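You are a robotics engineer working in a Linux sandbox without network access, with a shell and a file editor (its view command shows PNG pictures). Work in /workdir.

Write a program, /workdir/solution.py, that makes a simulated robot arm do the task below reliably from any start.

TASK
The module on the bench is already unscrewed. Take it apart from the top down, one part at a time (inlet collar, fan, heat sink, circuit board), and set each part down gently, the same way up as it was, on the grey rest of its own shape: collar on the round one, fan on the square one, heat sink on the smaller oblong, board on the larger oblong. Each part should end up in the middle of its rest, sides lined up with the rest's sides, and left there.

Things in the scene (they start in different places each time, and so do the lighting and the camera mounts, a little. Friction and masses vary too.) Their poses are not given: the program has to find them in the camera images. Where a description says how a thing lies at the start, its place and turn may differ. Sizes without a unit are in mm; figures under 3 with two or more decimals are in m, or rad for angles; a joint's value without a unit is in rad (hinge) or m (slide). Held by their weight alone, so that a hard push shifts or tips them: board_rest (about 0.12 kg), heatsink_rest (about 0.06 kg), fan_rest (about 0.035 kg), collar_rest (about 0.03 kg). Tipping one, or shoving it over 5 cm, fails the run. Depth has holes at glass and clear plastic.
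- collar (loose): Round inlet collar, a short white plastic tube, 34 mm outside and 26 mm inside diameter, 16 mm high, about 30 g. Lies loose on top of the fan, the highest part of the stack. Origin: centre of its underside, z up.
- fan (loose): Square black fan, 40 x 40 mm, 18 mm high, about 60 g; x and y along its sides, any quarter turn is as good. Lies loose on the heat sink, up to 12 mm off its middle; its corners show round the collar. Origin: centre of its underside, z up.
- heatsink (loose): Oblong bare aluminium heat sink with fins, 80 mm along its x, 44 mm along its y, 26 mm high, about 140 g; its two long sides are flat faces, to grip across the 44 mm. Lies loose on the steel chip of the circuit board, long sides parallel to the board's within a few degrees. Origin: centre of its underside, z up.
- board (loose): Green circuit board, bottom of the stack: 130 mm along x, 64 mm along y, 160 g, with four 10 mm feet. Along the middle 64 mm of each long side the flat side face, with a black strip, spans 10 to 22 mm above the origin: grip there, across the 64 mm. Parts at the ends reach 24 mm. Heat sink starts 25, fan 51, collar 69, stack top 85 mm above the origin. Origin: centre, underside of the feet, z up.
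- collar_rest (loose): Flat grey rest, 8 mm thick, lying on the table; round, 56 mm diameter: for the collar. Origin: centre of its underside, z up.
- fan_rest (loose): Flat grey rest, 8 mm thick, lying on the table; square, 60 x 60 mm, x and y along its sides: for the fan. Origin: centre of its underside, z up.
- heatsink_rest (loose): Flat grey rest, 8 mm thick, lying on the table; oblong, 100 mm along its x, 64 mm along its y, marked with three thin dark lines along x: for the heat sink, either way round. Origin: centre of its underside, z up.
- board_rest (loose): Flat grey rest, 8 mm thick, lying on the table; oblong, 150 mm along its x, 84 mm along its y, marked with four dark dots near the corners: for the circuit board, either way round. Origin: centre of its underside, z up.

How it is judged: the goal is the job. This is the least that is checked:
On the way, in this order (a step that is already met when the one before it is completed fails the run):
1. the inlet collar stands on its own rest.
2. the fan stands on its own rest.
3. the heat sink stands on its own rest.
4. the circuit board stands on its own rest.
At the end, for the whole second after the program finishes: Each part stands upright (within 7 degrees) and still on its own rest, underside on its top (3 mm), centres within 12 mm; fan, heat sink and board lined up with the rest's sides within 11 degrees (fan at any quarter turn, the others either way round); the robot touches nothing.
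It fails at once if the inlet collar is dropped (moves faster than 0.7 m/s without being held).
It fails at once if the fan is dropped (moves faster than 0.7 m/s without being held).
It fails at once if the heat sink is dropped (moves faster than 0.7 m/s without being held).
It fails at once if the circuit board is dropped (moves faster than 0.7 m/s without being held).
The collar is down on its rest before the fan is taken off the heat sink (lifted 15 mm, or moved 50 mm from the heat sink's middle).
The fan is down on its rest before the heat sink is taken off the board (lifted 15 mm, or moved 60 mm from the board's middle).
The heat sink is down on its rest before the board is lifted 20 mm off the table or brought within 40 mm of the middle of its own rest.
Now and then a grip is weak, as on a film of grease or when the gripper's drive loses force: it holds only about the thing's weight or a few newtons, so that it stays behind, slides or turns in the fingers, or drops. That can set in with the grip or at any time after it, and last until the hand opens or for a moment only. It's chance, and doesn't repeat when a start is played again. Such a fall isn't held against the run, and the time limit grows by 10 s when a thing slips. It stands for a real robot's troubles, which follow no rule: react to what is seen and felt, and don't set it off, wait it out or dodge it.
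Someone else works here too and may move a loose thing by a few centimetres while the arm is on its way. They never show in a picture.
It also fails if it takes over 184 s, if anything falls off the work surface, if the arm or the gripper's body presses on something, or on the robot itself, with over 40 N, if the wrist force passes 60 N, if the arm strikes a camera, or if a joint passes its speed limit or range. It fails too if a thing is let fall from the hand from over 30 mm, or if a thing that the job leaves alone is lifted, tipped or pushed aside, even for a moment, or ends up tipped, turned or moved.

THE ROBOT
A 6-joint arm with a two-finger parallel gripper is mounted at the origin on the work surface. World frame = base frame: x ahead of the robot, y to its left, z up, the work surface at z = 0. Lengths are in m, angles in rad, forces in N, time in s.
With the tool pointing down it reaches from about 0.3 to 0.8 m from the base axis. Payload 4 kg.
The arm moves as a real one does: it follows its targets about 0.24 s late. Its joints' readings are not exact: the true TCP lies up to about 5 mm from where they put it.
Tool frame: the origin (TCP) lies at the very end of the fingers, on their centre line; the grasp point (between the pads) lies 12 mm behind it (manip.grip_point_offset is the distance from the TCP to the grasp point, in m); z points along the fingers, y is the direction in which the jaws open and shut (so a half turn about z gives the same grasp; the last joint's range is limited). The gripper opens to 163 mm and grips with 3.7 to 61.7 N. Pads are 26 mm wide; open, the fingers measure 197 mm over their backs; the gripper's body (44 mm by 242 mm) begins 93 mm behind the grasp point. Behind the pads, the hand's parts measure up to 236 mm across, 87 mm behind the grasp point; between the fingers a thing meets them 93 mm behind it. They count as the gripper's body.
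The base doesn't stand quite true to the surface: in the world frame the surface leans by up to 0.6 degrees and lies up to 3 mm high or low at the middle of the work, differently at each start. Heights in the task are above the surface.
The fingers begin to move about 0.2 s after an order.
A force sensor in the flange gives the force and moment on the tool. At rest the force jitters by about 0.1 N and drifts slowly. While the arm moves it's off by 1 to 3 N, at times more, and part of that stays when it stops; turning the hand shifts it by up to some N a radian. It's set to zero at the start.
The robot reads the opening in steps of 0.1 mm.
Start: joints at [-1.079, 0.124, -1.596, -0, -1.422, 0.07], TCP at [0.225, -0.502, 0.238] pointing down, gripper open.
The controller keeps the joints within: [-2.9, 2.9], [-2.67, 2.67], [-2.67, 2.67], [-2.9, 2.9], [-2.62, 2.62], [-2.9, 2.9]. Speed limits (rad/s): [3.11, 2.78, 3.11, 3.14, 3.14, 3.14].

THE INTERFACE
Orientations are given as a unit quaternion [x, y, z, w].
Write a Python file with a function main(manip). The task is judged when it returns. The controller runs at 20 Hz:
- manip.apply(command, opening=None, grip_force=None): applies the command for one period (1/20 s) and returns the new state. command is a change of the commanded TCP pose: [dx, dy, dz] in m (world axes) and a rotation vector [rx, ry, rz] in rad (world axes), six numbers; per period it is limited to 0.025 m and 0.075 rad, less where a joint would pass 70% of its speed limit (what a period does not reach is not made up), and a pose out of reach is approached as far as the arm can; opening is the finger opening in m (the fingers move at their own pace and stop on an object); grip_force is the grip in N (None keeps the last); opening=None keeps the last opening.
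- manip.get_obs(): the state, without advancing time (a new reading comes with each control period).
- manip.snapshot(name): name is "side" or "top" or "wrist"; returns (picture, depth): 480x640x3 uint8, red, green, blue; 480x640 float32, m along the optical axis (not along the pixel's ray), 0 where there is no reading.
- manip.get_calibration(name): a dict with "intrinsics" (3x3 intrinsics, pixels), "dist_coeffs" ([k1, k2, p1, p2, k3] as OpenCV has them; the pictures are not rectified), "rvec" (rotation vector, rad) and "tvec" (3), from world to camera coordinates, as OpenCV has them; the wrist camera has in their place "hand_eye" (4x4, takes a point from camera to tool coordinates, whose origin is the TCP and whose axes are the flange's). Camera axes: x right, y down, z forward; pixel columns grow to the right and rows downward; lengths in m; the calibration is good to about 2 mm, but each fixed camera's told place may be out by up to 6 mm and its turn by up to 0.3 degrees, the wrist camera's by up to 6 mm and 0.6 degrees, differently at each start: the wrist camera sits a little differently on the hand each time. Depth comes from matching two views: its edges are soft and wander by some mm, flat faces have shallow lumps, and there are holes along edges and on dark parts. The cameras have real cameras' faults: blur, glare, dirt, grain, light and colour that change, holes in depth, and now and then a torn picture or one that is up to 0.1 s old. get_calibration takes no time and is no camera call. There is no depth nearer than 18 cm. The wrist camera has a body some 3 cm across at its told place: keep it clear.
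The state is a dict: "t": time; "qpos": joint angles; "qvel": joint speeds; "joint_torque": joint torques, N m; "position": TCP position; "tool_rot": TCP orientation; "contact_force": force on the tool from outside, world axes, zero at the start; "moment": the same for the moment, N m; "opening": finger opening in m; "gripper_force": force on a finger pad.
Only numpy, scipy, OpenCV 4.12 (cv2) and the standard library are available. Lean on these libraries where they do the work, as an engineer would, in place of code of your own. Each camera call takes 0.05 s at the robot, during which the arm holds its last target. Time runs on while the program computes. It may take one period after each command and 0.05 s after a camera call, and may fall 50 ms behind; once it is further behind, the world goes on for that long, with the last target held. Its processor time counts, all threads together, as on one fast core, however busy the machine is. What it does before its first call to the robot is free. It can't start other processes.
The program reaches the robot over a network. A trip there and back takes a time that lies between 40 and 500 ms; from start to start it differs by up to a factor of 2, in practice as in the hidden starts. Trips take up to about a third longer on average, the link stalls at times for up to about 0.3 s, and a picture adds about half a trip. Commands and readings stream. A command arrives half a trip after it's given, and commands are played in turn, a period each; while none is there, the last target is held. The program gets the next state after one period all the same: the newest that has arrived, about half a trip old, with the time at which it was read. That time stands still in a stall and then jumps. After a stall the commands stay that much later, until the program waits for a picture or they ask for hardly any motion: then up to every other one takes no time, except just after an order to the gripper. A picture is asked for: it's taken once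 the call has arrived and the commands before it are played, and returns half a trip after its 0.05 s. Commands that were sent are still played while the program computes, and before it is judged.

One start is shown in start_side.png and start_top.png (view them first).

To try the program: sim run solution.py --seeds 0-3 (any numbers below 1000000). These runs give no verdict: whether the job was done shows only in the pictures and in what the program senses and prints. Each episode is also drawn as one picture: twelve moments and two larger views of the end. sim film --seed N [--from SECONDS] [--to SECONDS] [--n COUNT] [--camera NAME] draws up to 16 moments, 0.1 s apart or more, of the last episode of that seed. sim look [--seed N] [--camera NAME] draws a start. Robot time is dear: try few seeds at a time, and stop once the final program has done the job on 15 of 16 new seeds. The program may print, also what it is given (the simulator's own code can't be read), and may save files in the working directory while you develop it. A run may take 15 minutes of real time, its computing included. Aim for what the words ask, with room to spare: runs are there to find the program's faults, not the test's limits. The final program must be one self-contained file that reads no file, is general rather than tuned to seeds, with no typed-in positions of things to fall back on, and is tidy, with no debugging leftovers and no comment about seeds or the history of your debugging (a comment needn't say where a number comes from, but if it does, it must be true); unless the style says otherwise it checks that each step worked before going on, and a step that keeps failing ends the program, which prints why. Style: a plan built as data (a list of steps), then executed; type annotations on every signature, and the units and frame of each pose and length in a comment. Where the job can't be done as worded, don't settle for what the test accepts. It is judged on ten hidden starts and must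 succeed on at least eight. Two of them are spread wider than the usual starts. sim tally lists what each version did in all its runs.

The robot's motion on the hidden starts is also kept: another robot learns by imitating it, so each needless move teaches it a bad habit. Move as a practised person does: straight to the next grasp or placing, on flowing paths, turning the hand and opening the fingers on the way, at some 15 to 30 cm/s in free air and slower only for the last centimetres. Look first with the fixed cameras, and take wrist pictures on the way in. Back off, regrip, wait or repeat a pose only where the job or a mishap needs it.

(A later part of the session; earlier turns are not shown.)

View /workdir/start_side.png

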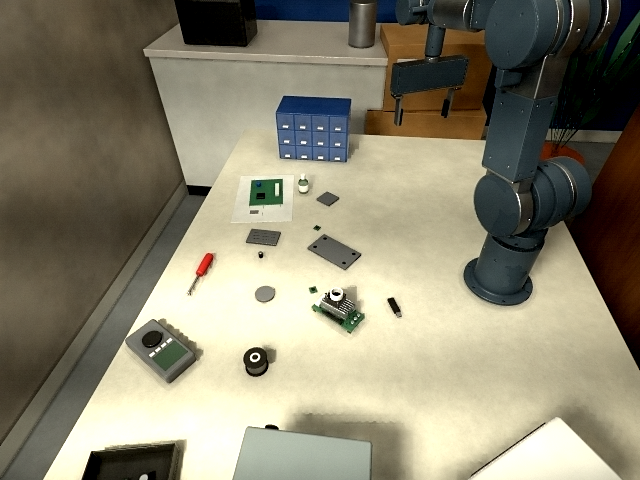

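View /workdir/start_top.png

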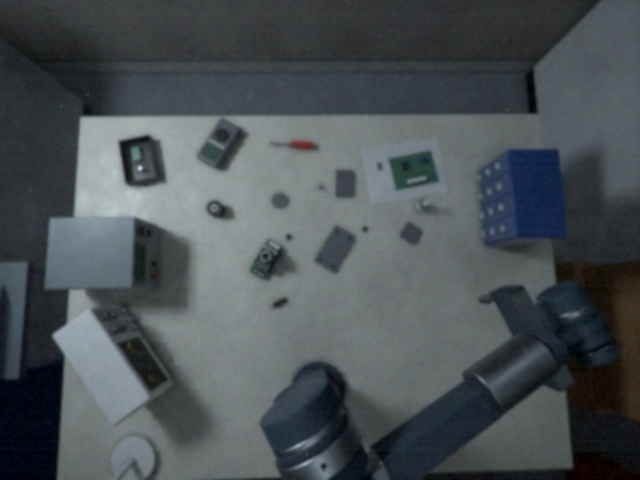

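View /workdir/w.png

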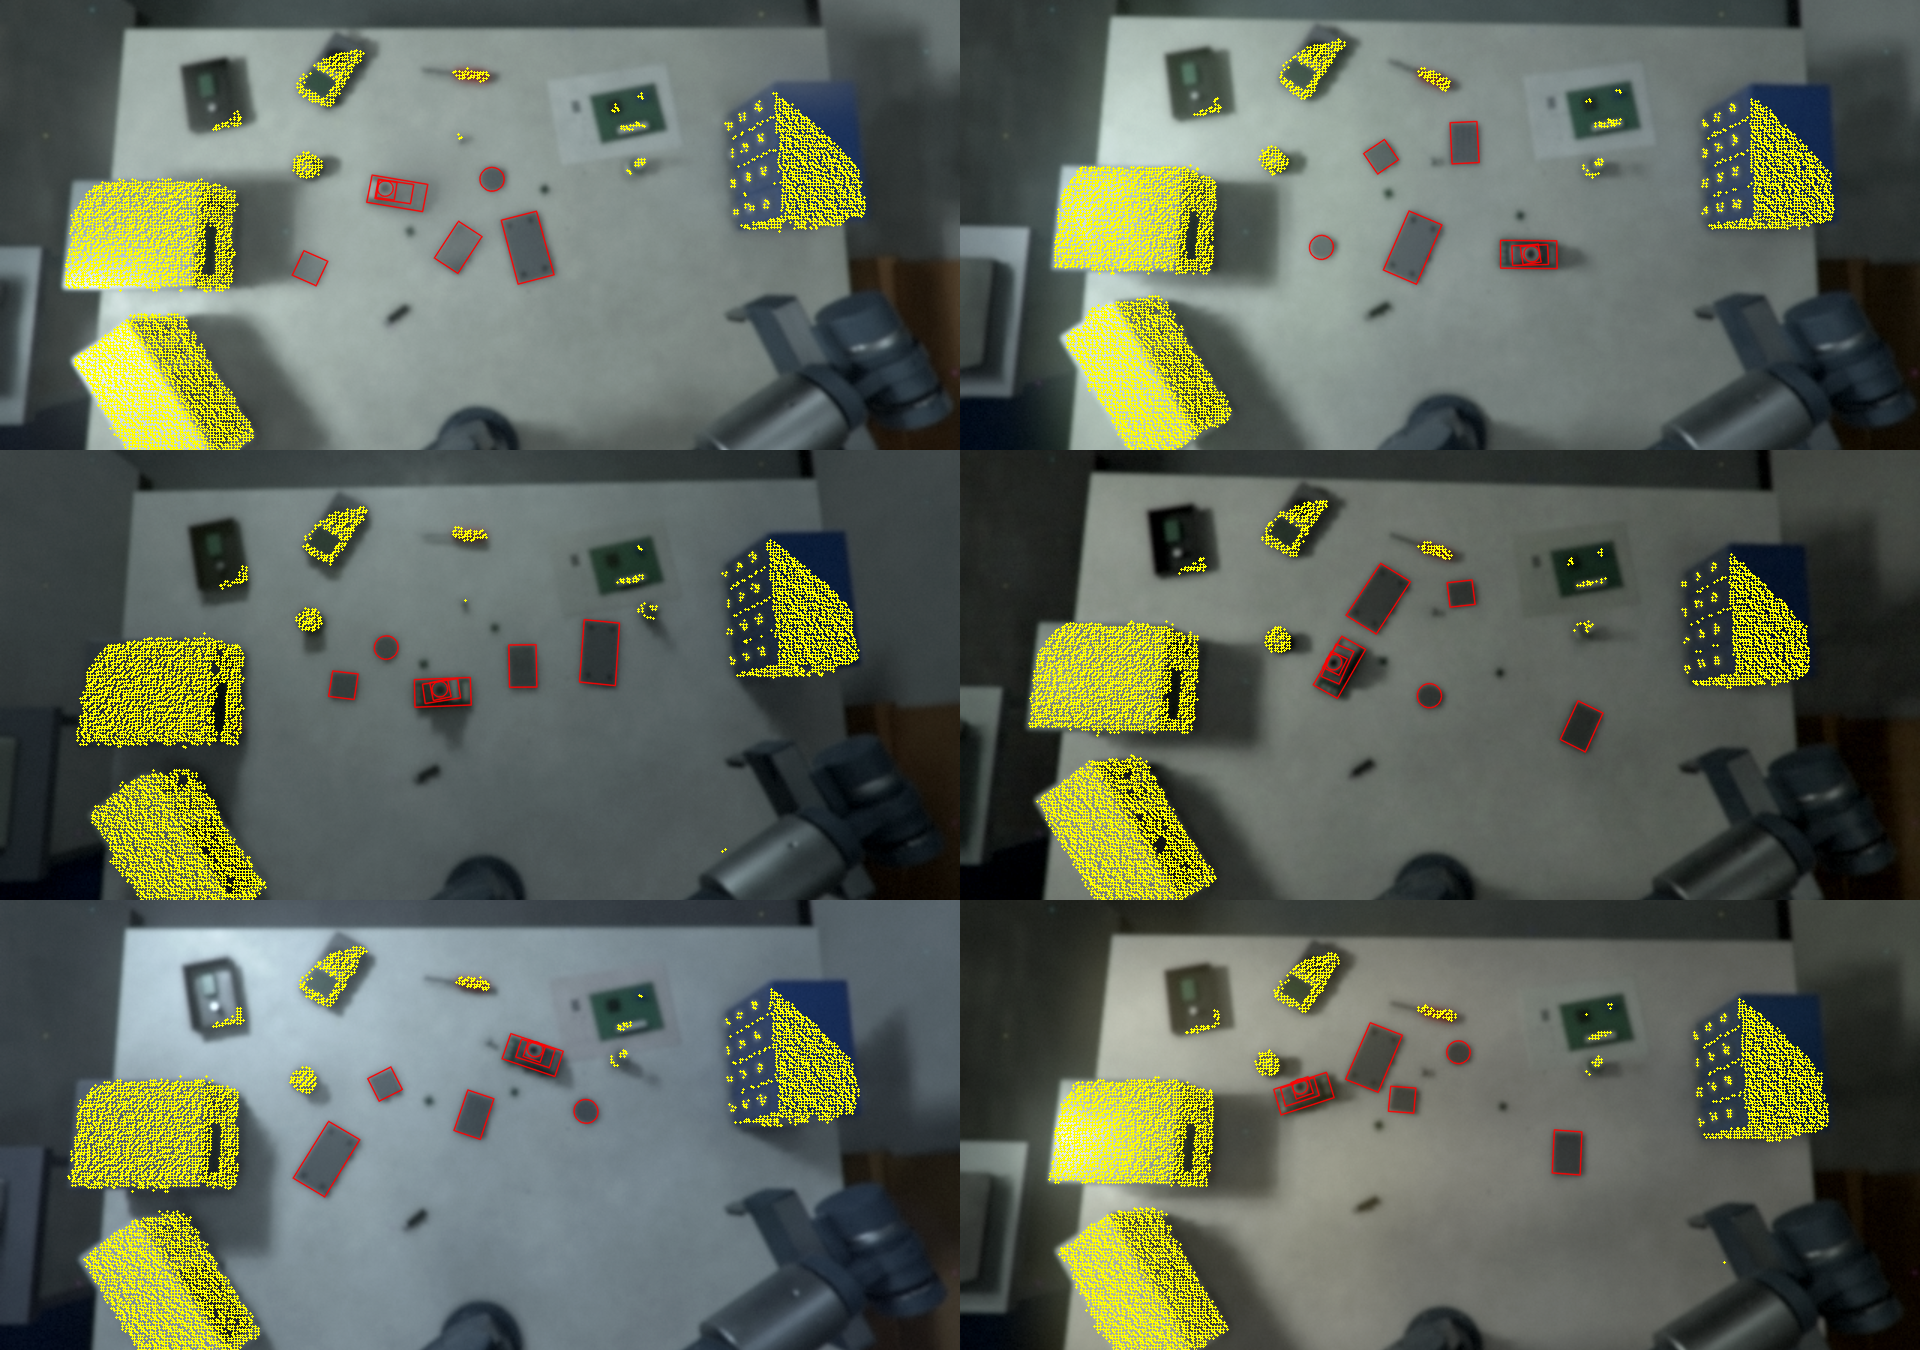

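```bash
cd /workdir; mkdir -p rec; cat > tail.py <<'E'

import pickle as _p, time as _t
_main=main
class _Rec:
    def __init__(s,m): s.m=m; s.log=[]; s.shots=[]; s.ev=[]; s.cal={n:m.get_calibration(n) for n in('top','side','wrist')}; s.job=None
    def apply(s,c,o=None,f=None):
        r=s.m.apply(c,o,f); s.log.append((np.array(c),o,f,r,s.job.arm.target.copy() if s.job else None)); return r
    def get_obs(s): return s.m.get_obs()
    def get_calibration(s,n): return s.cal[n]
    def snapshot(s,n):
        r=s.m.snapshot(n); s.shots.append((n,r,s.m.get_obs(),s.job.arm.target.copy())); return r
_J=Job.__init__
def _ji(self,m): _J(self,m); m.job=self
Job.__init__=_ji
_bm=best_match
def best_match(view,shape,guess,radius,spread=np.pi):
    m=_bm(view,shape,guess,radius,spread)
    _R.ev.append(('match',_R.get_obs()['t'],len(_R.shots)-1,shape.name,view.close,guess.xy,guess.yaw,guess.base,m.pose.xy,m.pose.yaw,m.fit,m.seen)); return m
def _w(n):
    f=getattr(Job,n)
    def g(self,part):
        _R.ev.append(('step',_R.get_obs()['t'],len(_R.log),n,part.shape.name)); return f(self,part)
    setattr(Job,n,g)
for _n in 'survey reach grasp carry set_down withdraw confirm find_lost find_rest'.split(): _w(_n)
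def main(m):
    global _R
    _R=_Rec(m); name=f'/workdir/rec/r{_t.time_ns()%10**14}.pkl'; print(name)
    try: _main(_R)
    finally: _p.dump(dict(log=_R.log,shots=_R.shots,ev=_R.ev,cal=_R.cal,he=_R.job.hand_eye),open(name,'wb'))
E
cat > go.sh <<'E'
cat solution.py tail.py > dev.py; sim run dev.py --seeds $1
E
cat > rep.py <<'E'
import sys,pickle,numpy as np,cv2,solution as S,off
SH={s.name:s for p in S.PARTS for s in(p.shape,p.rest)}
d=pickle.load(open(sys.argv[1],'rb'))
for e in d['ev']:
    if e[0]=='step': print(f'{e[1]:.2f}',*e[2:])
    else: print(f'     {e[1]:.2f} #{e[2]} {e[3]:15s} {"W" if e[4] else "F"} base {e[7]:.3f} xy',e[8],'d',((e[8]-e[5])*1000).round(1),f'dyaw {np.degrees(S.wrapped(e[9]-e[6],SH[e[3]].symmetry)):.1f} fit {e[10]:.2f} seen {e[11]:.2f}')
T=[]
for i,(n,(img,dep),o,tg) in enumerate(d['shots']):
    if n=='wrist': print(i,o['t'],(o['position']-tg[:3])*1000,np.abs(o['qvel']).max().round(3),end=' ')
    if i<3: print();continue
    v=off.wrist(dep,d['cal'][n],o,d['he']) if n=='wrist' else off.fixed(dep,d['cal'][n]); print(n,v.bench*1000,(v.bench@[*tg[:2],1]*1000).round(1))
    a=img[...,::-1].copy(); h=cv2.applyColorMap(np.clip(np.sqrt(np.clip(np.nan_to_num(v.height)+.002,0,1)/.09)*255,0,255).astype(np.uint8),cv2.COLORMAP_JET); h[np.isnan(v.height)]=0
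    for e in d['ev']:
        if e[0]=='match' and e[2]==i and e[4]==(n=='wrist'): off.draw(a,v,SH[e[3]],S.Pose(e[8],e[9],e[7]))
    T.append(np.vstack([a[60:380,100:540],h[60:380,100:540]]))
k=int(sys.argv[2]) if len(sys.argv)>2 else 0
T=T[k:k+12]
while len(T)%4:T.append(T[0]*0)
cv2.imwrite('w.png',np.vstack([np.hstack(T[i:i+4]) for i in range(0,len(T),4)]))
E
bash go.sh 0; python3 rep.py $(ls -t rec/*|head -1)
```

View /workdir/w.png

```text
seed 0: ran (27.26 s, 0.33 s of it while the program computed)
  peaks (forces smoothed over 0.04 s; joint_speed as a share of its limit): {'wrist_N': 18.48, 'joint_speed': 0.34}
  printed:
    /workdir/rec/r21647485584523.pkl
    collar: 3.2 mm and 0.0 deg off its rest's middle True
    fan: 1.6 mm and -0.0 deg off its rest's middle False
    25.7 s, heat sink: it slipped out of the fingers
    stopped: lost
seed 0 drawn, picture: /workdir/pics/film_9_0.png
1 run
0.00 0 survey collar
     1.06 #2 fan             F base 0.051 xy [0.57  0.197] d [-1.7 13.9] dyaw 1.8 fit 0.89 seen 0.57
     1.06 #2 fan             F base 0.051 xy [0.427 0.568] d [  9.  -14.8] dyaw -7.3 fit 0.61 seen 0.09
     1.06 #2 heat sink       F base 0.025 xy [0.57  0.183] d [-2.2  0.2] dyaw 1.1 fit 0.89 seen 0.48
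1.34 0 reach collar
     5.26 #3 collar          W base 0.069 xy [0.567 0.201] d [-3.1  4.3] dyaw 0.0 fit 0.95 seen 0.52
     5.26 #3 fan             W base 0.051 xy [0.567 0.2  ] d [-3.2  3.4] dyaw -2.6 fit 0.87 seen 0.39
     5.26 #3 collar rest     W base 0.000 xy [ 0.6   -0.031] d [-4.1  4. ] dyaw 0.0 fit 0.92 seen 0.20
5.26 71 grasp collar
6.91 104 carry collar
     9.18 #4 collar rest     W base 0.000 xy [ 0.603 -0.035] d [-1.9 -0.7] dyaw 0.0 fit 0.95 seen 0.40
9.18 142 set_down collar
11.33 185 reach fan
     13.56 #5 fan             W base 0.051 xy [0.563 0.2  ] d [-3.7 -0.5] dyaw 0.4 fit 0.72 seen 0.45
     13.56 #5 heat sink       W base 0.025 xy [0.562 0.188] d [-7.   4.8] dyaw -2.7 fit 0.88 seen 0.43
     13.56 #5 fan rest        W base 0.000 xy [0.387 0.313] d [-15.  -66.3] dyaw 8.6 fit 0.36 seen 0.00
13.56 222 confirm collar
     13.56 #5 collar rest     W base 0.000 xy [ 0.598 -0.033] d [-4.1  2.7] dyaw 0.0 fit 0.81 seen 0.68
     13.56 #5 collar          W base 0.008 xy [ 0.601 -0.035] d [ 2.4 -2.2] dyaw 0.0 fit 0.91 seen 0.77
13.56 222 grasp fan
15.21 255 carry fan
     17.48 #6 fan rest        W base 0.000 xy [0.392 0.384] d [-10.6   4.9] dyaw -0.6 fit 0.91 seen 0.10
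17.48 293 set_down fan
19.68 337 reach heat sink
     22.25 #7 heat sink       W base 0.025 xy [0.563 0.185] d [ 0.  -3.3] dyaw -1.1 fit 0.86 seen 0.56
     22.25 #7 board           W base 0.000 xy [0.563 0.184] d [-8.3  1.2] dyaw -2.0 fit 0.87 seen 0.48
     22.25 #7 heat sink rest  W base 0.000 xy [0.436 0.047] d [-11.6   3. ] dyaw -1.7 fit 0.96 seen 0.35
22.25 381 confirm fan
     22.25 #7 fan rest        W base 0.000 xy [0.404 0.366] d [ 12.2 -17.9] dyaw -11.0 fit 0.35 seen 0.00
     22.62 #8 fan rest        F base 0.000 xy [0.405 0.382] d [13.4 -1.8] dyaw 2.8 fit 0.80 seen 0.04
     22.99 #9 fan rest        F base 0.000 xy [0.392 0.382] d [ 0.6 -2.3] dyaw 1.0 fit 0.80 seen 0.54
     22.99 #9 fan             F base 0.008 xy [0.392 0.383] d [-0.1  1.6] dyaw -0.0 fit 0.86 seen 0.49
22.99 381 grasp heat sink
24.69 415 carry heat sink
25.74 436 reach heat sink
25.74 436 find_lost heat sink
0 0.2667 [-0.001  0.006 -0.007] 0.002 


3 5.2583 [-0.495 -1.97   1.7  ] 0.023 wrist [ 5.923 10.213 -1.844] 3.5
4 9.1833 [-0.161  1.189  1.18 ] 0.014 wrist [ 5.433 11.01  -1.373] 1.5
5 13.5583 [ 0.642 -2.153  1.28 ] 0.021 wrist [-4.613 13.089  1.833] 1.8
6 17.475 [ 1.326 -1.411  1.276] 0.025 wrist [-0.337 12.579 -0.997] 3.6
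7 22.25 [-0.48   0.798  1.537] 0.025 wrist [ 4.985  3.928 -1.754] 1.8
top [-0.873  7.344  4.961] 5.9
side [-4.901  7.749  3.9  ] 2.6
```

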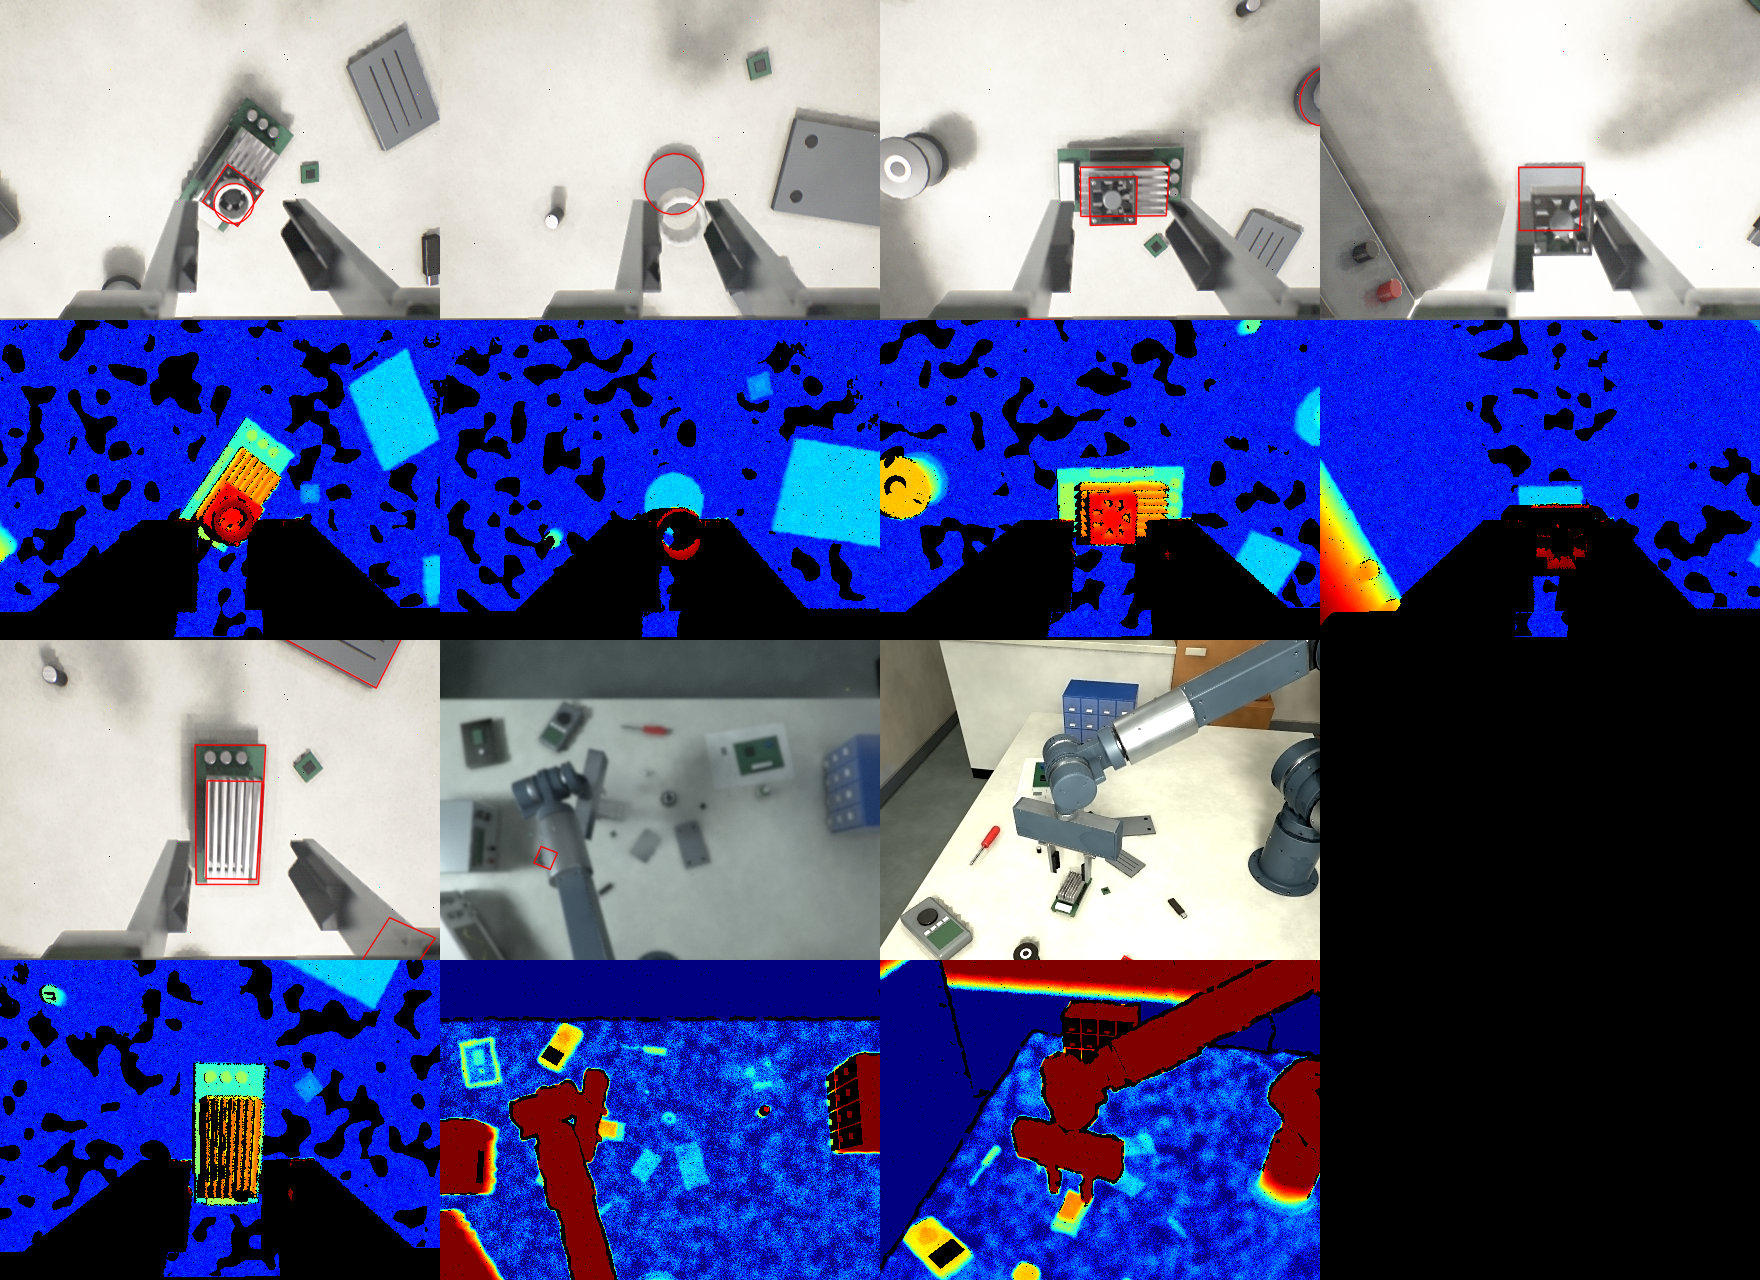

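```bash
cd /workdir; cat > tr.py <<'E'
import sys,pickle,numpy as np
np.set_printoptions(precision=1,suppress=True,linewidth=200)
d=pickle.load(open(sys.argv[1],'rb')); a,b=map(float,sys.argv[2:4])
for c,op,f,o,tg in d['log']:
    if a<=o['t']<=b: print(f"{o['t']:.2f} cmd z {(tg[2]+c[2])*1000:.1f} pos",o['position']*1000,f"op {op and round(op*1000)} {o['opening']*1000:.1f} gf {o['gripper_force']:.1f} F",o['contact_force'],'M',o['moment']*100)
E
f=$(ls -t rec/*|head -1); python3 tr.py $f 6.2 7.6; echo; python3 tr.py $f 10.2 11.8;echo; python3 tr.py $f 18.7 20; echo; python3 tr.py $f 24.2 26
```

View /workdir/pics/film_9_0.png

```text
6.21 cmd z 77.0 pos [567.3 200.4 105.2] op 58 58.0 gf 0.0 F [-0.3 -0.3  0.2] M [-1.7 -0.2 -0. ]
6.26 cmd z 76.6 pos [567.2 200.5 101.2] op 58 58.0 gf 0.0 F [-0.6 -0.2  0. ] M [0.3 1.7 0.9]
6.31 cmd z 76.6 pos [567.2 200.5  97.2] op 58 58.0 gf 0.0 F [-0.7 -0.  -0.1] M [ 2.7 -0.5  0.5]
6.36 cmd z 76.6 pos [567.2 200.5  93.4] op 0.0 58.0 gf 0.0 F [-0. -0.  0.] M [ 1.  -1.   1.3]
6.41 cmd z 76.6 pos [567.1 200.5  89.8] op 0.0 58.0 gf 0.0 F [-0.1  0.  -0. ] M [ 0.1  0.5 -0.1]
6.46 cmd z 76.6 pos [567.  200.5  86.6] op 0.0 58.0 gf 0.0 F [-0.3  0.  -0.2] M [0.6 1.4 1.5]
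6.51 cmd z 76.6 pos [566.9 200.4  83.9] op 0.0 58.0 gf 0.0 F [-1.  -0.2 -0.1] M [0.9 0.1 0.6]
6.56 cmd z 76.6 pos [566.9 200.4  81.9] op 0.0 58.0 gf 0.0 F [-0.7 -0.5 -0.4] M [ 0.4 -0.2  0.3]
6.61 cmd z 76.6 pos [566.9 200.5  80.4] op 0.0 58.0 gf 0.0 F [-0.2  0.3 -0.3] M [0.  2.5 0.4]
6.66 cmd z 76.6 pos [567.  200.5  79.5] op 0.0 58.0 gf 0.0 F [-0.   0.5  0.2] M [ 1.1 -0.4  0. ]
6.71 cmd z 76.6 pos [567.1 200.6  79. ] op 0.0 58.0 gf 0.0 F [-0.3  0.4 -0.1] M [ 3.1  1.3 -1.1]
6.76 cmd z 76.6 pos [567.3 200.7  78.7] op 0.0 55.8 gf 0.0 F [-0.3  0.4  0.3] M [ 1.2 -0.2  0.8]
6.81 cmd z 76.6 pos [567.3 200.7  78.5] op 0.0 48.7 gf 0.0 F [-0.2  0.1 -0. ] M [-0.5  0.2 -0.4]
6.86 cmd z 76.6 pos [567.4 200.7  78.3] op 0.0 39.7 gf 0.0 F [-0.4  0.4 -0. ] M [ 2.7 -2.3 -0.8]
6.91 cmd z 76.6 pos [567.4 200.7  78.2] op 0.0 33.3 gf 12.0 F [-1.   0.4  2.4] M [-1.8 11.5 -0.1]
6.96 cmd z 76.7 pos [567.4 200.7  78.2] op 0.0 33.3 gf 12.0 F [-0.9  0.4  3.8] M [-2.5 13.4  0.3]
7.01 cmd z 77.5 pos [567.4 200.7  78.2] op 0.0 33.3 gf 12.0 F [-1.   0.   4.3] M [-5.2 17.1 -2.1]
7.06 cmd z 79.3 pos [567.4 200.8  78.2] op 0.0 33.3 gf 12.0 F [-1.3  0.2  4.9] M [-5.4 26.   1.3]
7.11 cmd z 82.5 pos [567.4 200.7  78.2] op 0.0 33.3 gf 12.0 F [-1.8  0.3  6.1] M [-6.5 28.7  0.3]
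7.16 cmd z 86.7 pos [567.4 200.8  78.1] op 0.0 33.3 gf 12.0 F [-1.6  0.3  6.9] M [-6.5 31.1 -2.9]
7.21 cmd z 91.4 pos [567.4 200.8  78.1] op 0.0 33.3 gf 12.0 F [-1.9  0.   6.9] M [-5.6 31.1 -0.9]
7.26 cmd z 95.7 pos [567.4 200.8  78.1] op 0.0 33.3 gf 12.0 F [-1.9  0.   6.9] M [-6.9 32.1  0. ]
7.31 cmd z 98.8 pos [567.4 200.8  78.1] op 0.0 33.3 gf 12.0 F [-1.5  0.1  6.7] M [-6.7 31.3 -0.3]
7.36 cmd z 100.7 pos [567.4 200.8  78.1] op 0.0 33.3 gf 12.0 F [-1.6  0.   6.7] M [-7.7 32.1 -0.6]
7.41 cmd z 101.4 pos [567.4 200.8  78.2] op 0.0 33.3 gf 12.0 F [-1.5  0.2  6.7] M [-5.9 23.2 -0.3]
7.46 cmd z 101.5 pos [566.9 200.5  78.3] op 0.0 33.3 gf 12.0 F [-0.1  0.7 -0.7] M [ 2.8 -3.2  0. ]
7.51 cmd z 101.4 pos [565.4 199.9  79.2] op 0.0 33.3 gf 12.0 F [-0.2  0.8 -1.1] M [-0.2  0.1  1.1]
7.56 cmd z 101.0 pos [564.3 199.4  81.4] op 0.0 33.3 gf 12.0 F [-0.   0.4 -1.2] M [-0.5  3.4  1.4]

10.23 cmd z 19.0 pos [602.9 -35.8  42.6] op 0.0 33.3 gf 12.0 F [-0.6  0.3 -0.3] M [ 1.1  0.9 -0.7]
10.28 cmd z 18.0 pos [602.8 -35.8  38.6] op 0.0 33.3 gf 12.0 F [-0.  -0.1 -0.4] M [ 0.4  0.9 -0. ]
10.33 cmd z 17.0 pos [602.7 -35.8  34.9] op 0.0 33.3 gf 12.0 F [ 0.2  0.1 -0.6] M [ 1.4 -0.5 -0.6]
10.38 cmd z 16.0 pos [602.6 -35.8  31.6] op 0.0 33.3 gf 12.0 F [-0.4  0.2 -0.5] M [1.3 1.6 0.9]
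10.43 cmd z 15.0 pos [602.5 -35.8  28.7] op 0.0 33.3 gf 12.0 F [ 0.1  0.1 -0.6] M [ 0.8 -0.8  0.3]
10.48 cmd z 14.2 pos [602.5 -35.8  26.4] op 0.0 33.3 gf 12.0 F [ 0.2  0.4 -0.4] M [ 0.8  1.9 -0.1]
10.53 cmd z 13.6 pos [602.6 -35.8  24.6] op 0.0 33.3 gf 12.0 F [-0.1  0.2 -0.4] M [0.8 1.9 1. ]
10.58 cmd z 13.2 pos [602.7 -35.8  23.1] op 0.0 33.3 gf 12.0 F [-0.1  0.1 -0.1] M [ 1.8  0.1 -0.5]
10.63 cmd z 13.0 pos [602.8 -35.8  21.8] op 0.0 33.3 gf 12.0 F [ 0.2 -0.3  0.1] M [ 0.4  0.5 -1. ]
10.68 cmd z 13.0 pos [602.9 -35.8  20.6] op 0.0 33.3 gf 12.0 F [0.3 0.1 0.2] M [ 0.5 -0.2  0.5]
10.73 cmd z 13.0 pos [603.  -35.8  19.5] op 0.0 33.3 gf 12.0 F [-0.1 -0.1 -0.3] M [0.6 1.  0.9]
10.78 cmd z 13.0 pos [603.  -35.8  18.4] op 0.0 33.3 gf 12.0 F [-0.5 -0.2  0.1] M [ 0.8  0.5 -0.1]
10.83 cmd z 13.0 pos [602.9 -35.8  17.4] op 0.0 33.3 gf 12.0 F [-0.3 -0.   0. ] M [ 0.8  1.6 -0.1]
10.88 cmd z 13.0 pos [602.9 -35.8  16.4] op 48 33.3 gf 12.0 F [-0.3  0.3  0.4] M [0.3 1.  0.9]
10.93 cmd z 13.0 pos [602.8 -35.8  15.8] op 48 33.3 gf 12.0 F [-2.4  0.3  9.7] M [ 3.4 51.6  0. ]
10.98 cmd z 13.0 pos [602.8 -35.8  15.7] op 48 33.3 gf 12.0 F [-2.   0.7 16.8] M [ 7.3 45.4  0.6]
11.03 cmd z 13.0 pos [602.9 -35.8  15.7] op 48 33.3 gf 12.0 F [-3.6  0.6 17.2] M [ 7.6 71.1  0.1]
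11.08 cmd z 13.0 pos [602.9 -35.8  15.7] op 48 33.3 gf 12.0 F [-4.   0.5 17.3] M [ 7.  84.3  0.7]
11.13 cmd z 13.0 pos [602.9 -35.8  15.7] op 48 33.3 gf 12.0 F [-4.4  0.3 17.5] M [ 5.7 93.6 -1.5]
11.18 cmd z 13.0 pos [602.9 -35.8  15.7] op 48 33.3 gf 12.0 F [-4.8  0.7 17.7] M [ 6.6 99.8 -0.7]
11.23 cmd z 13.0 pos [602.9 -35.8  15.7] op 48 33.3 gf 12.0 F [-4.9  0.9 17.9] M [  5.2 105.    0. ]
11.28 cmd z 13.0 pos [603.1 -35.8  15.3] op 48 35.5 gf 0.0 F [-1.2  0.  -1.2] M [-0.1  8.1  0. ]
11.33 cmd z 13.0 pos [603.4 -35.8  14.8] op 48 42.3 gf 0.0 F [-0.7  0.1 -0.6] M [ 0.8  3.  -0.2]
11.38 cmd z 13.2 pos [603.1 -35.8  14.3] op 48 46.0 gf 0.0 F [-0.8  0.1 -0.3] M [1.3 2.5 1.5]
11.43 cmd z 14.1 pos [602.9 -35.8  13.9] op 48 47.3 gf 0.0 F [-0.2  0.5 -0.3] M [1.  0.  1.4]
11.48 cmd z 16.3 pos [602.7 -35.8  13.6] op 48 47.7 gf 0.0 F [-0.3  0.3 -0.4] M [ 0.7  2.1 -0.3]
11.53 cmd z 20.3 pos [602.7 -35.8  13.6] op 48 47.9 gf 0.0 F [-0.4  0.1  0.3] M [0.2 1.2 0.9]
11.58 cmd z 26.3 pos [602.7 -35.8  13.6] op 48 48.0 gf 0.0 F [-0.1  0.1 -0.2] M [1.2 1.8 0.1]
11.63 cmd z 34.1 pos [602.7 -35.8  13.6] op 48 48.0 gf 0.0 F [-0.4  0.1  0.2] M [ 2.2 -0.8 -0.2]
11.68 cmd z 43.2 pos [602.7 -35.8  13.6] op 48 48.0 gf 0.0 F [-0.1  0.4  0.2] M [-0.2  0.9  2.1]
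11.73 cmd z 53.0 pos [602.7 -35.8  13.6] op 48 48.0 gf 0.0 F [-0.   0.3 -0.1] M [ 1.9  0.  -0.1]
11.78 cmd z 63.0 pos [602.7 -35.8  13.6] op 48 48.0 gf 0.0 F [ 0.2  0.2 -0.1] M [-0.5  1.6 -1.7]

18.73 cmd z 18.2 pos [392.  383.2  33.4] op 0.0 39.9 gf 15.0 F [-4.8 -0.5 -0.8] M [-3.1 15.9  3.2]
18.77 cmd z 17.2 pos [392.  383.2  30.7] op 0.0 39.9 gf 15.0 F [-4.5 -0.6 -0.6] M [-1.1 15.8  2.7]
18.82 cmd z 16.4 pos [392.  383.3  28.5] op 0.0 39.9 gf 15.0 F [-4.5 -0.2 -0.7] M [-1.9 16.6  2.6]
18.88 cmd z 15.8 pos [392.  383.3  26.7] op 0.0 39.9 gf 15.0 F [-4.4 -0.7 -0.8] M [-4.  12.9  2.4]
18.93 cmd z 15.4 pos [392.1 383.4  25.2] op 0.0 39.9 gf 15.0 F [-4.  -0.9 -0.5] M [-3.  13.5  3.2]
18.98 cmd z 15.2 pos [392.1 383.5  23.9] op 0.0 39.9 gf 15.0 F [-4.7 -1.1 -0.8] M [-3.4 14.9  2.7]
19.02 cmd z 15.2 pos [392.2 383.6  22.8] op 0.0 39.9 gf 15.0 F [-4.3 -1.1 -0.7] M [-2.7 14.1  2.8]
19.07 cmd z 15.2 pos [392.2 383.7  21.6] op 0.0 39.9 gf 15.0 F [-4.3 -1.3 -0.7] M [-3.6 13.7  3.7]
19.12 cmd z 15.2 pos [392.2 383.7  20.6] op 0.0 39.9 gf 15.0 F [-4.3 -1.  -0.2] M [-2.9 14.3  4.1]
19.18 cmd z 15.2 pos [392.2 383.6  19.5] op 0.0 39.9 gf 15.0 F [-4.6 -0.2 -0.4] M [-2.3 15.2  2.3]
19.23 cmd z 15.2 pos [392.1 383.6  18.6] op 54 39.9 gf 15.0 F [-4.3 -0.4 -0.1] M [-1.9 15.2  3.3]
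19.27 cmd z 15.2 pos [392.1 383.5  17.8] op 54 39.9 gf 15.0 F [-4.6 -0.4 -0.6] M [-1.2 15.7  5. ]
19.32 cmd z 15.2 pos [392.  383.5  17.2] op 54 39.9 gf 15.0 F [-4.5 -0.4 -0.9] M [-2.2 16.6  1.9]
19.38 cmd z 15.2 pos [392.  383.5  16.8] op 54 39.9 gf 15.0 F [-4.9 -0.6 -1. ] M [-2.7 17.6  3.3]
19.43 cmd z 15.2 pos [392.1 383.5  16.7] op 54 39.9 gf 15.0 F [-5.6 -1.1  4.8] M [-22.9  38.4   1.3]
19.48 cmd z 15.2 pos [392.1 383.5  16.7] op 54 39.9 gf 15.0 F [-5.7 -1.7  6.2] M [-32.8  38.2   3.9]
19.52 cmd z 15.2 pos [392.1 383.5  16.7] op 54 39.9 gf 15.0 F [-5.4 -1.9  6.5] M [-33.2  37.8   3.1]
19.57 cmd z 15.2 pos [392.1 383.5  16.7] op 54 39.9 gf 15.0 F [-5.5 -1.5  6.5] M [-33.6  37.4   1.5]
19.62 cmd z 15.2 pos [392.1 383.6  16.6] op 54 42.2 gf 0.0 F [-4.6 -0.8 -0.6] M [-5.  17.   3.6]
19.68 cmd z 15.2 pos [392.3 383.8  16.5] op 54 48.7 gf 0.0 F [-4.8 -0.8 -0.3] M [-3.  16.4  2.6]
19.73 cmd z 15.4 pos [392.2 383.7  16.3] op 54 52.2 gf 0.0 F [-4.7 -0.6  0.1] M [-1.8 16.7  4. ]
19.77 cmd z 16.2 pos [392.2 383.7  16.2] op 54 53.4 gf 0.0 F [-4.8 -0.6  0.1] M [-3.5 16.1  3.2]
19.82 cmd z 18.3 pos [392.2 383.7  16.2] op 54 53.8 gf 0.0 F [-4.8 -0.6  0.1] M [-1.5 17.1  3.2]
19.88 cmd z 22.2 pos [392.2 383.7  16.1] op 54 53.9 gf 0.0 F [-4.8 -0.7  0.2] M [-2.2 16.   1.9]
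19.93 cmd z 28.0 pos [392.2 383.6  16.1] op 54 53.9 gf 0.0 F [-4.4 -0.6  0.2] M [ 0.  15.8  4. ]
19.98 cmd z 35.5 pos [392.2 383.6  16.1] op 54 53.9 gf 0.0 F [-4.6 -0.8  0.1] M [-2.  15.   3.2]

24.24 cmd z 32.8 pos [562.5 184.   43. ] op 0.0 68.0 gf 0.0 F [ 4.2 -2.   0.1] M [ -7.  -10.7   1.3]
24.29 cmd z 32.8 pos [562.4 184.   40.3] op 0.0 68.0 gf 0.0 F [ 3.5 -2.1 -0.3] M [ -6.2 -12.2  -0.9]
24.34 cmd z 32.8 pos [562.4 184.   38.2] op 0.0 68.0 gf 0.0 F [ 3.3 -2.5  0.3] M [ -7.7 -14.    0.7]
24.39 cmd z 32.8 pos [562.4 184.   36.7] op 0.0 68.0 gf 0.0 F [ 3.2 -1.8  0.2] M [ -5.2 -13.1  -0.6]
24.44 cmd z 32.8 pos [562.5 184.   35.8] op 0.0 68.0 gf 0.0 F [ 3.  -2.1  0.4] M [ -7.1 -10.8  -2.3]
24.49 cmd z 32.8 pos [562.7 184.1  35.2] op 0.0 68.0 gf 0.0 F [ 3.1 -1.8  0.2] M [ -6.6 -11.    0.7]
24.54 cmd z 32.8 pos [562.8 184.1  35. ] op 0.0 65.7 gf 0.0 F [ 3.  -1.7  0.2] M [ -5.1 -10.3  -1.4]
24.59 cmd z 32.8 pos [563.  184.2  34.8] op 0.0 58.7 gf 0.0 F [ 3.2 -1.5  0.8] M [-5.1 -9.9 -0.9]
24.64 cmd z 32.8 pos [563.  184.2  34.6] op 0.0 49.7 gf 0.0 F [ 3.  -1.5  0.2] M [ -4.9 -10.4  -0.2]
24.69 cmd z 32.8 pos [563.  184.2  34.5] op 0.0 43.9 gf 20.0 F [ 2.7 -2.   3. ] M [-13.6  -2.6  -1.1]
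24.74 cmd z 33.0 pos [563.1 184.2  34.5] op 0.0 43.9 gf 20.0 F [ 1.8 -2.6  6.3] M [-20.5  13.3  -0.3]
24.79 cmd z 33.8 pos [563.1 184.2  34.5] op 0.0 43.9 gf 20.0 F [ 1.9 -2.6  6.2] M [-22.1  14.2  -0.6]
24.84 cmd z 35.8 pos [563.  184.2  34.5] op 0.0 43.9 gf 20.0 F [ 2.3 -2.2  6.5] M [-22.5  14.5   0.7]
24.89 cmd z 39.6 pos [563.1 184.2  34.4] op 0.0 43.9 gf 9.7 F [ 2.6 -1.4  1.2] M [-7.9  3.1  1.1]
24.94 cmd z 45.2 pos [563.1 184.2  34.2] op 0.0 43.9 gf 7.9 F [ 3.3 -1.5  0.8] M [ -6.7 -12.6  -0. ]
24.99 cmd z 52.4 pos [563.1 184.2  33.9] op 0.0 43.9 gf 7.7 F [ 3.2 -1.8  1. ] M [ -4.8 -17.9  -0.4]
25.04 cmd z 60.1 pos [563.  184.2  33.8] op 0.0 43.9 gf 7.7 F [ 3.4 -1.9  1. ] M [ -5.8 -16.6  -0. ]
25.09 cmd z 67.2 pos [563.  184.2  33.8] op 0.0 43.9 gf 7.7 F [ 3.4 -1.5  0.6] M [ -3.6 -14.6   0.4]
25.14 cmd z 72.8 pos [563.  184.2  33.8] op 0.0 43.9 gf 7.7 F [ 3.4 -1.9  0.8] M [ -5.7 -16.6   1.6]
25.19 cmd z 76.6 pos [562.7 184.1  33.8] op 0.0 43.9 gf 7.7 F [ 3.6 -1.5 -1.1] M [ -3.9 -14.6   0.2]
25.24 cmd z 78.6 pos [561.5 183.6  34.7] op 0.0 43.9 gf 7.7 F [ 3.6 -2.4 -1. ] M [ -5.7 -14.1   0.2]
25.29 cmd z 79.5 pos [560.1 183.   36.9] op 0.0 43.9 gf 7.7 F [ 3.6 -1.8 -1.2] M [ -4.4 -13.7   0.7]
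25.34 cmd z 79.6 pos [559.1 182.5  40.9] op 0.0 43.9 gf 7.7 F [ 2.5 -1.7 -2. ] M [ -4.4 -12.2  -0.4]
25.39 cmd z 79.6 pos [559.  182.2  46.7] op 0.0 43.9 gf 7.7 F [ 3.  -1.8 -1.7] M [ -5.9 -11.1   0.4]
25.44 cmd z 79.6 pos [559.4 181.8  53.7] op 0.0 41.2 gf 1.2 F [ 3.5 -1.4 -1.4] M [ -7.4 -43.9  -2.2]
25.49 cmd z 79.6 pos [559.8 181.   61. ] op 0.0 21.5 gf 0.0 F [ 3.6 -0.9 -0.6] M [-5.7 -9.8 -0.1]
25.54 cmd z 79.6 pos [560.4 179.6  68.3] op 0.0 7.5 gf 0.0 F [ 3.8 -1.4 -0.2] M [ -2.7 -12.6  -1.1]
25.59 cmd z 79.6 pos [559.7 177.1  74. ] op 0.0 2.6 gf 0.0 F [ 4.3 -1.1  0.4] M [ -1.4 -15.2   0.3]
25.64 cmd z 79.6 pos [557.  173.4  77.7] op 0.0 0.9 gf 0.0 F [ 3.  -0.4  0.2] M [ -0.5 -14.3  -0.1]
25.69 cmd z 79.6 pos [553.  168.5  79.7] op 0.0 0.4 gf 0.0 F [ 1.9 -0.7  0.8] M [-1.8 -9.8  1. ]
25.74 cmd z 79.6 pos [548.2 163.   80.9] op 0.0 0.4 gf 0.0 F [ 2.5 -0.2  0.7] M [-1.4 -8.3  0. ]
```

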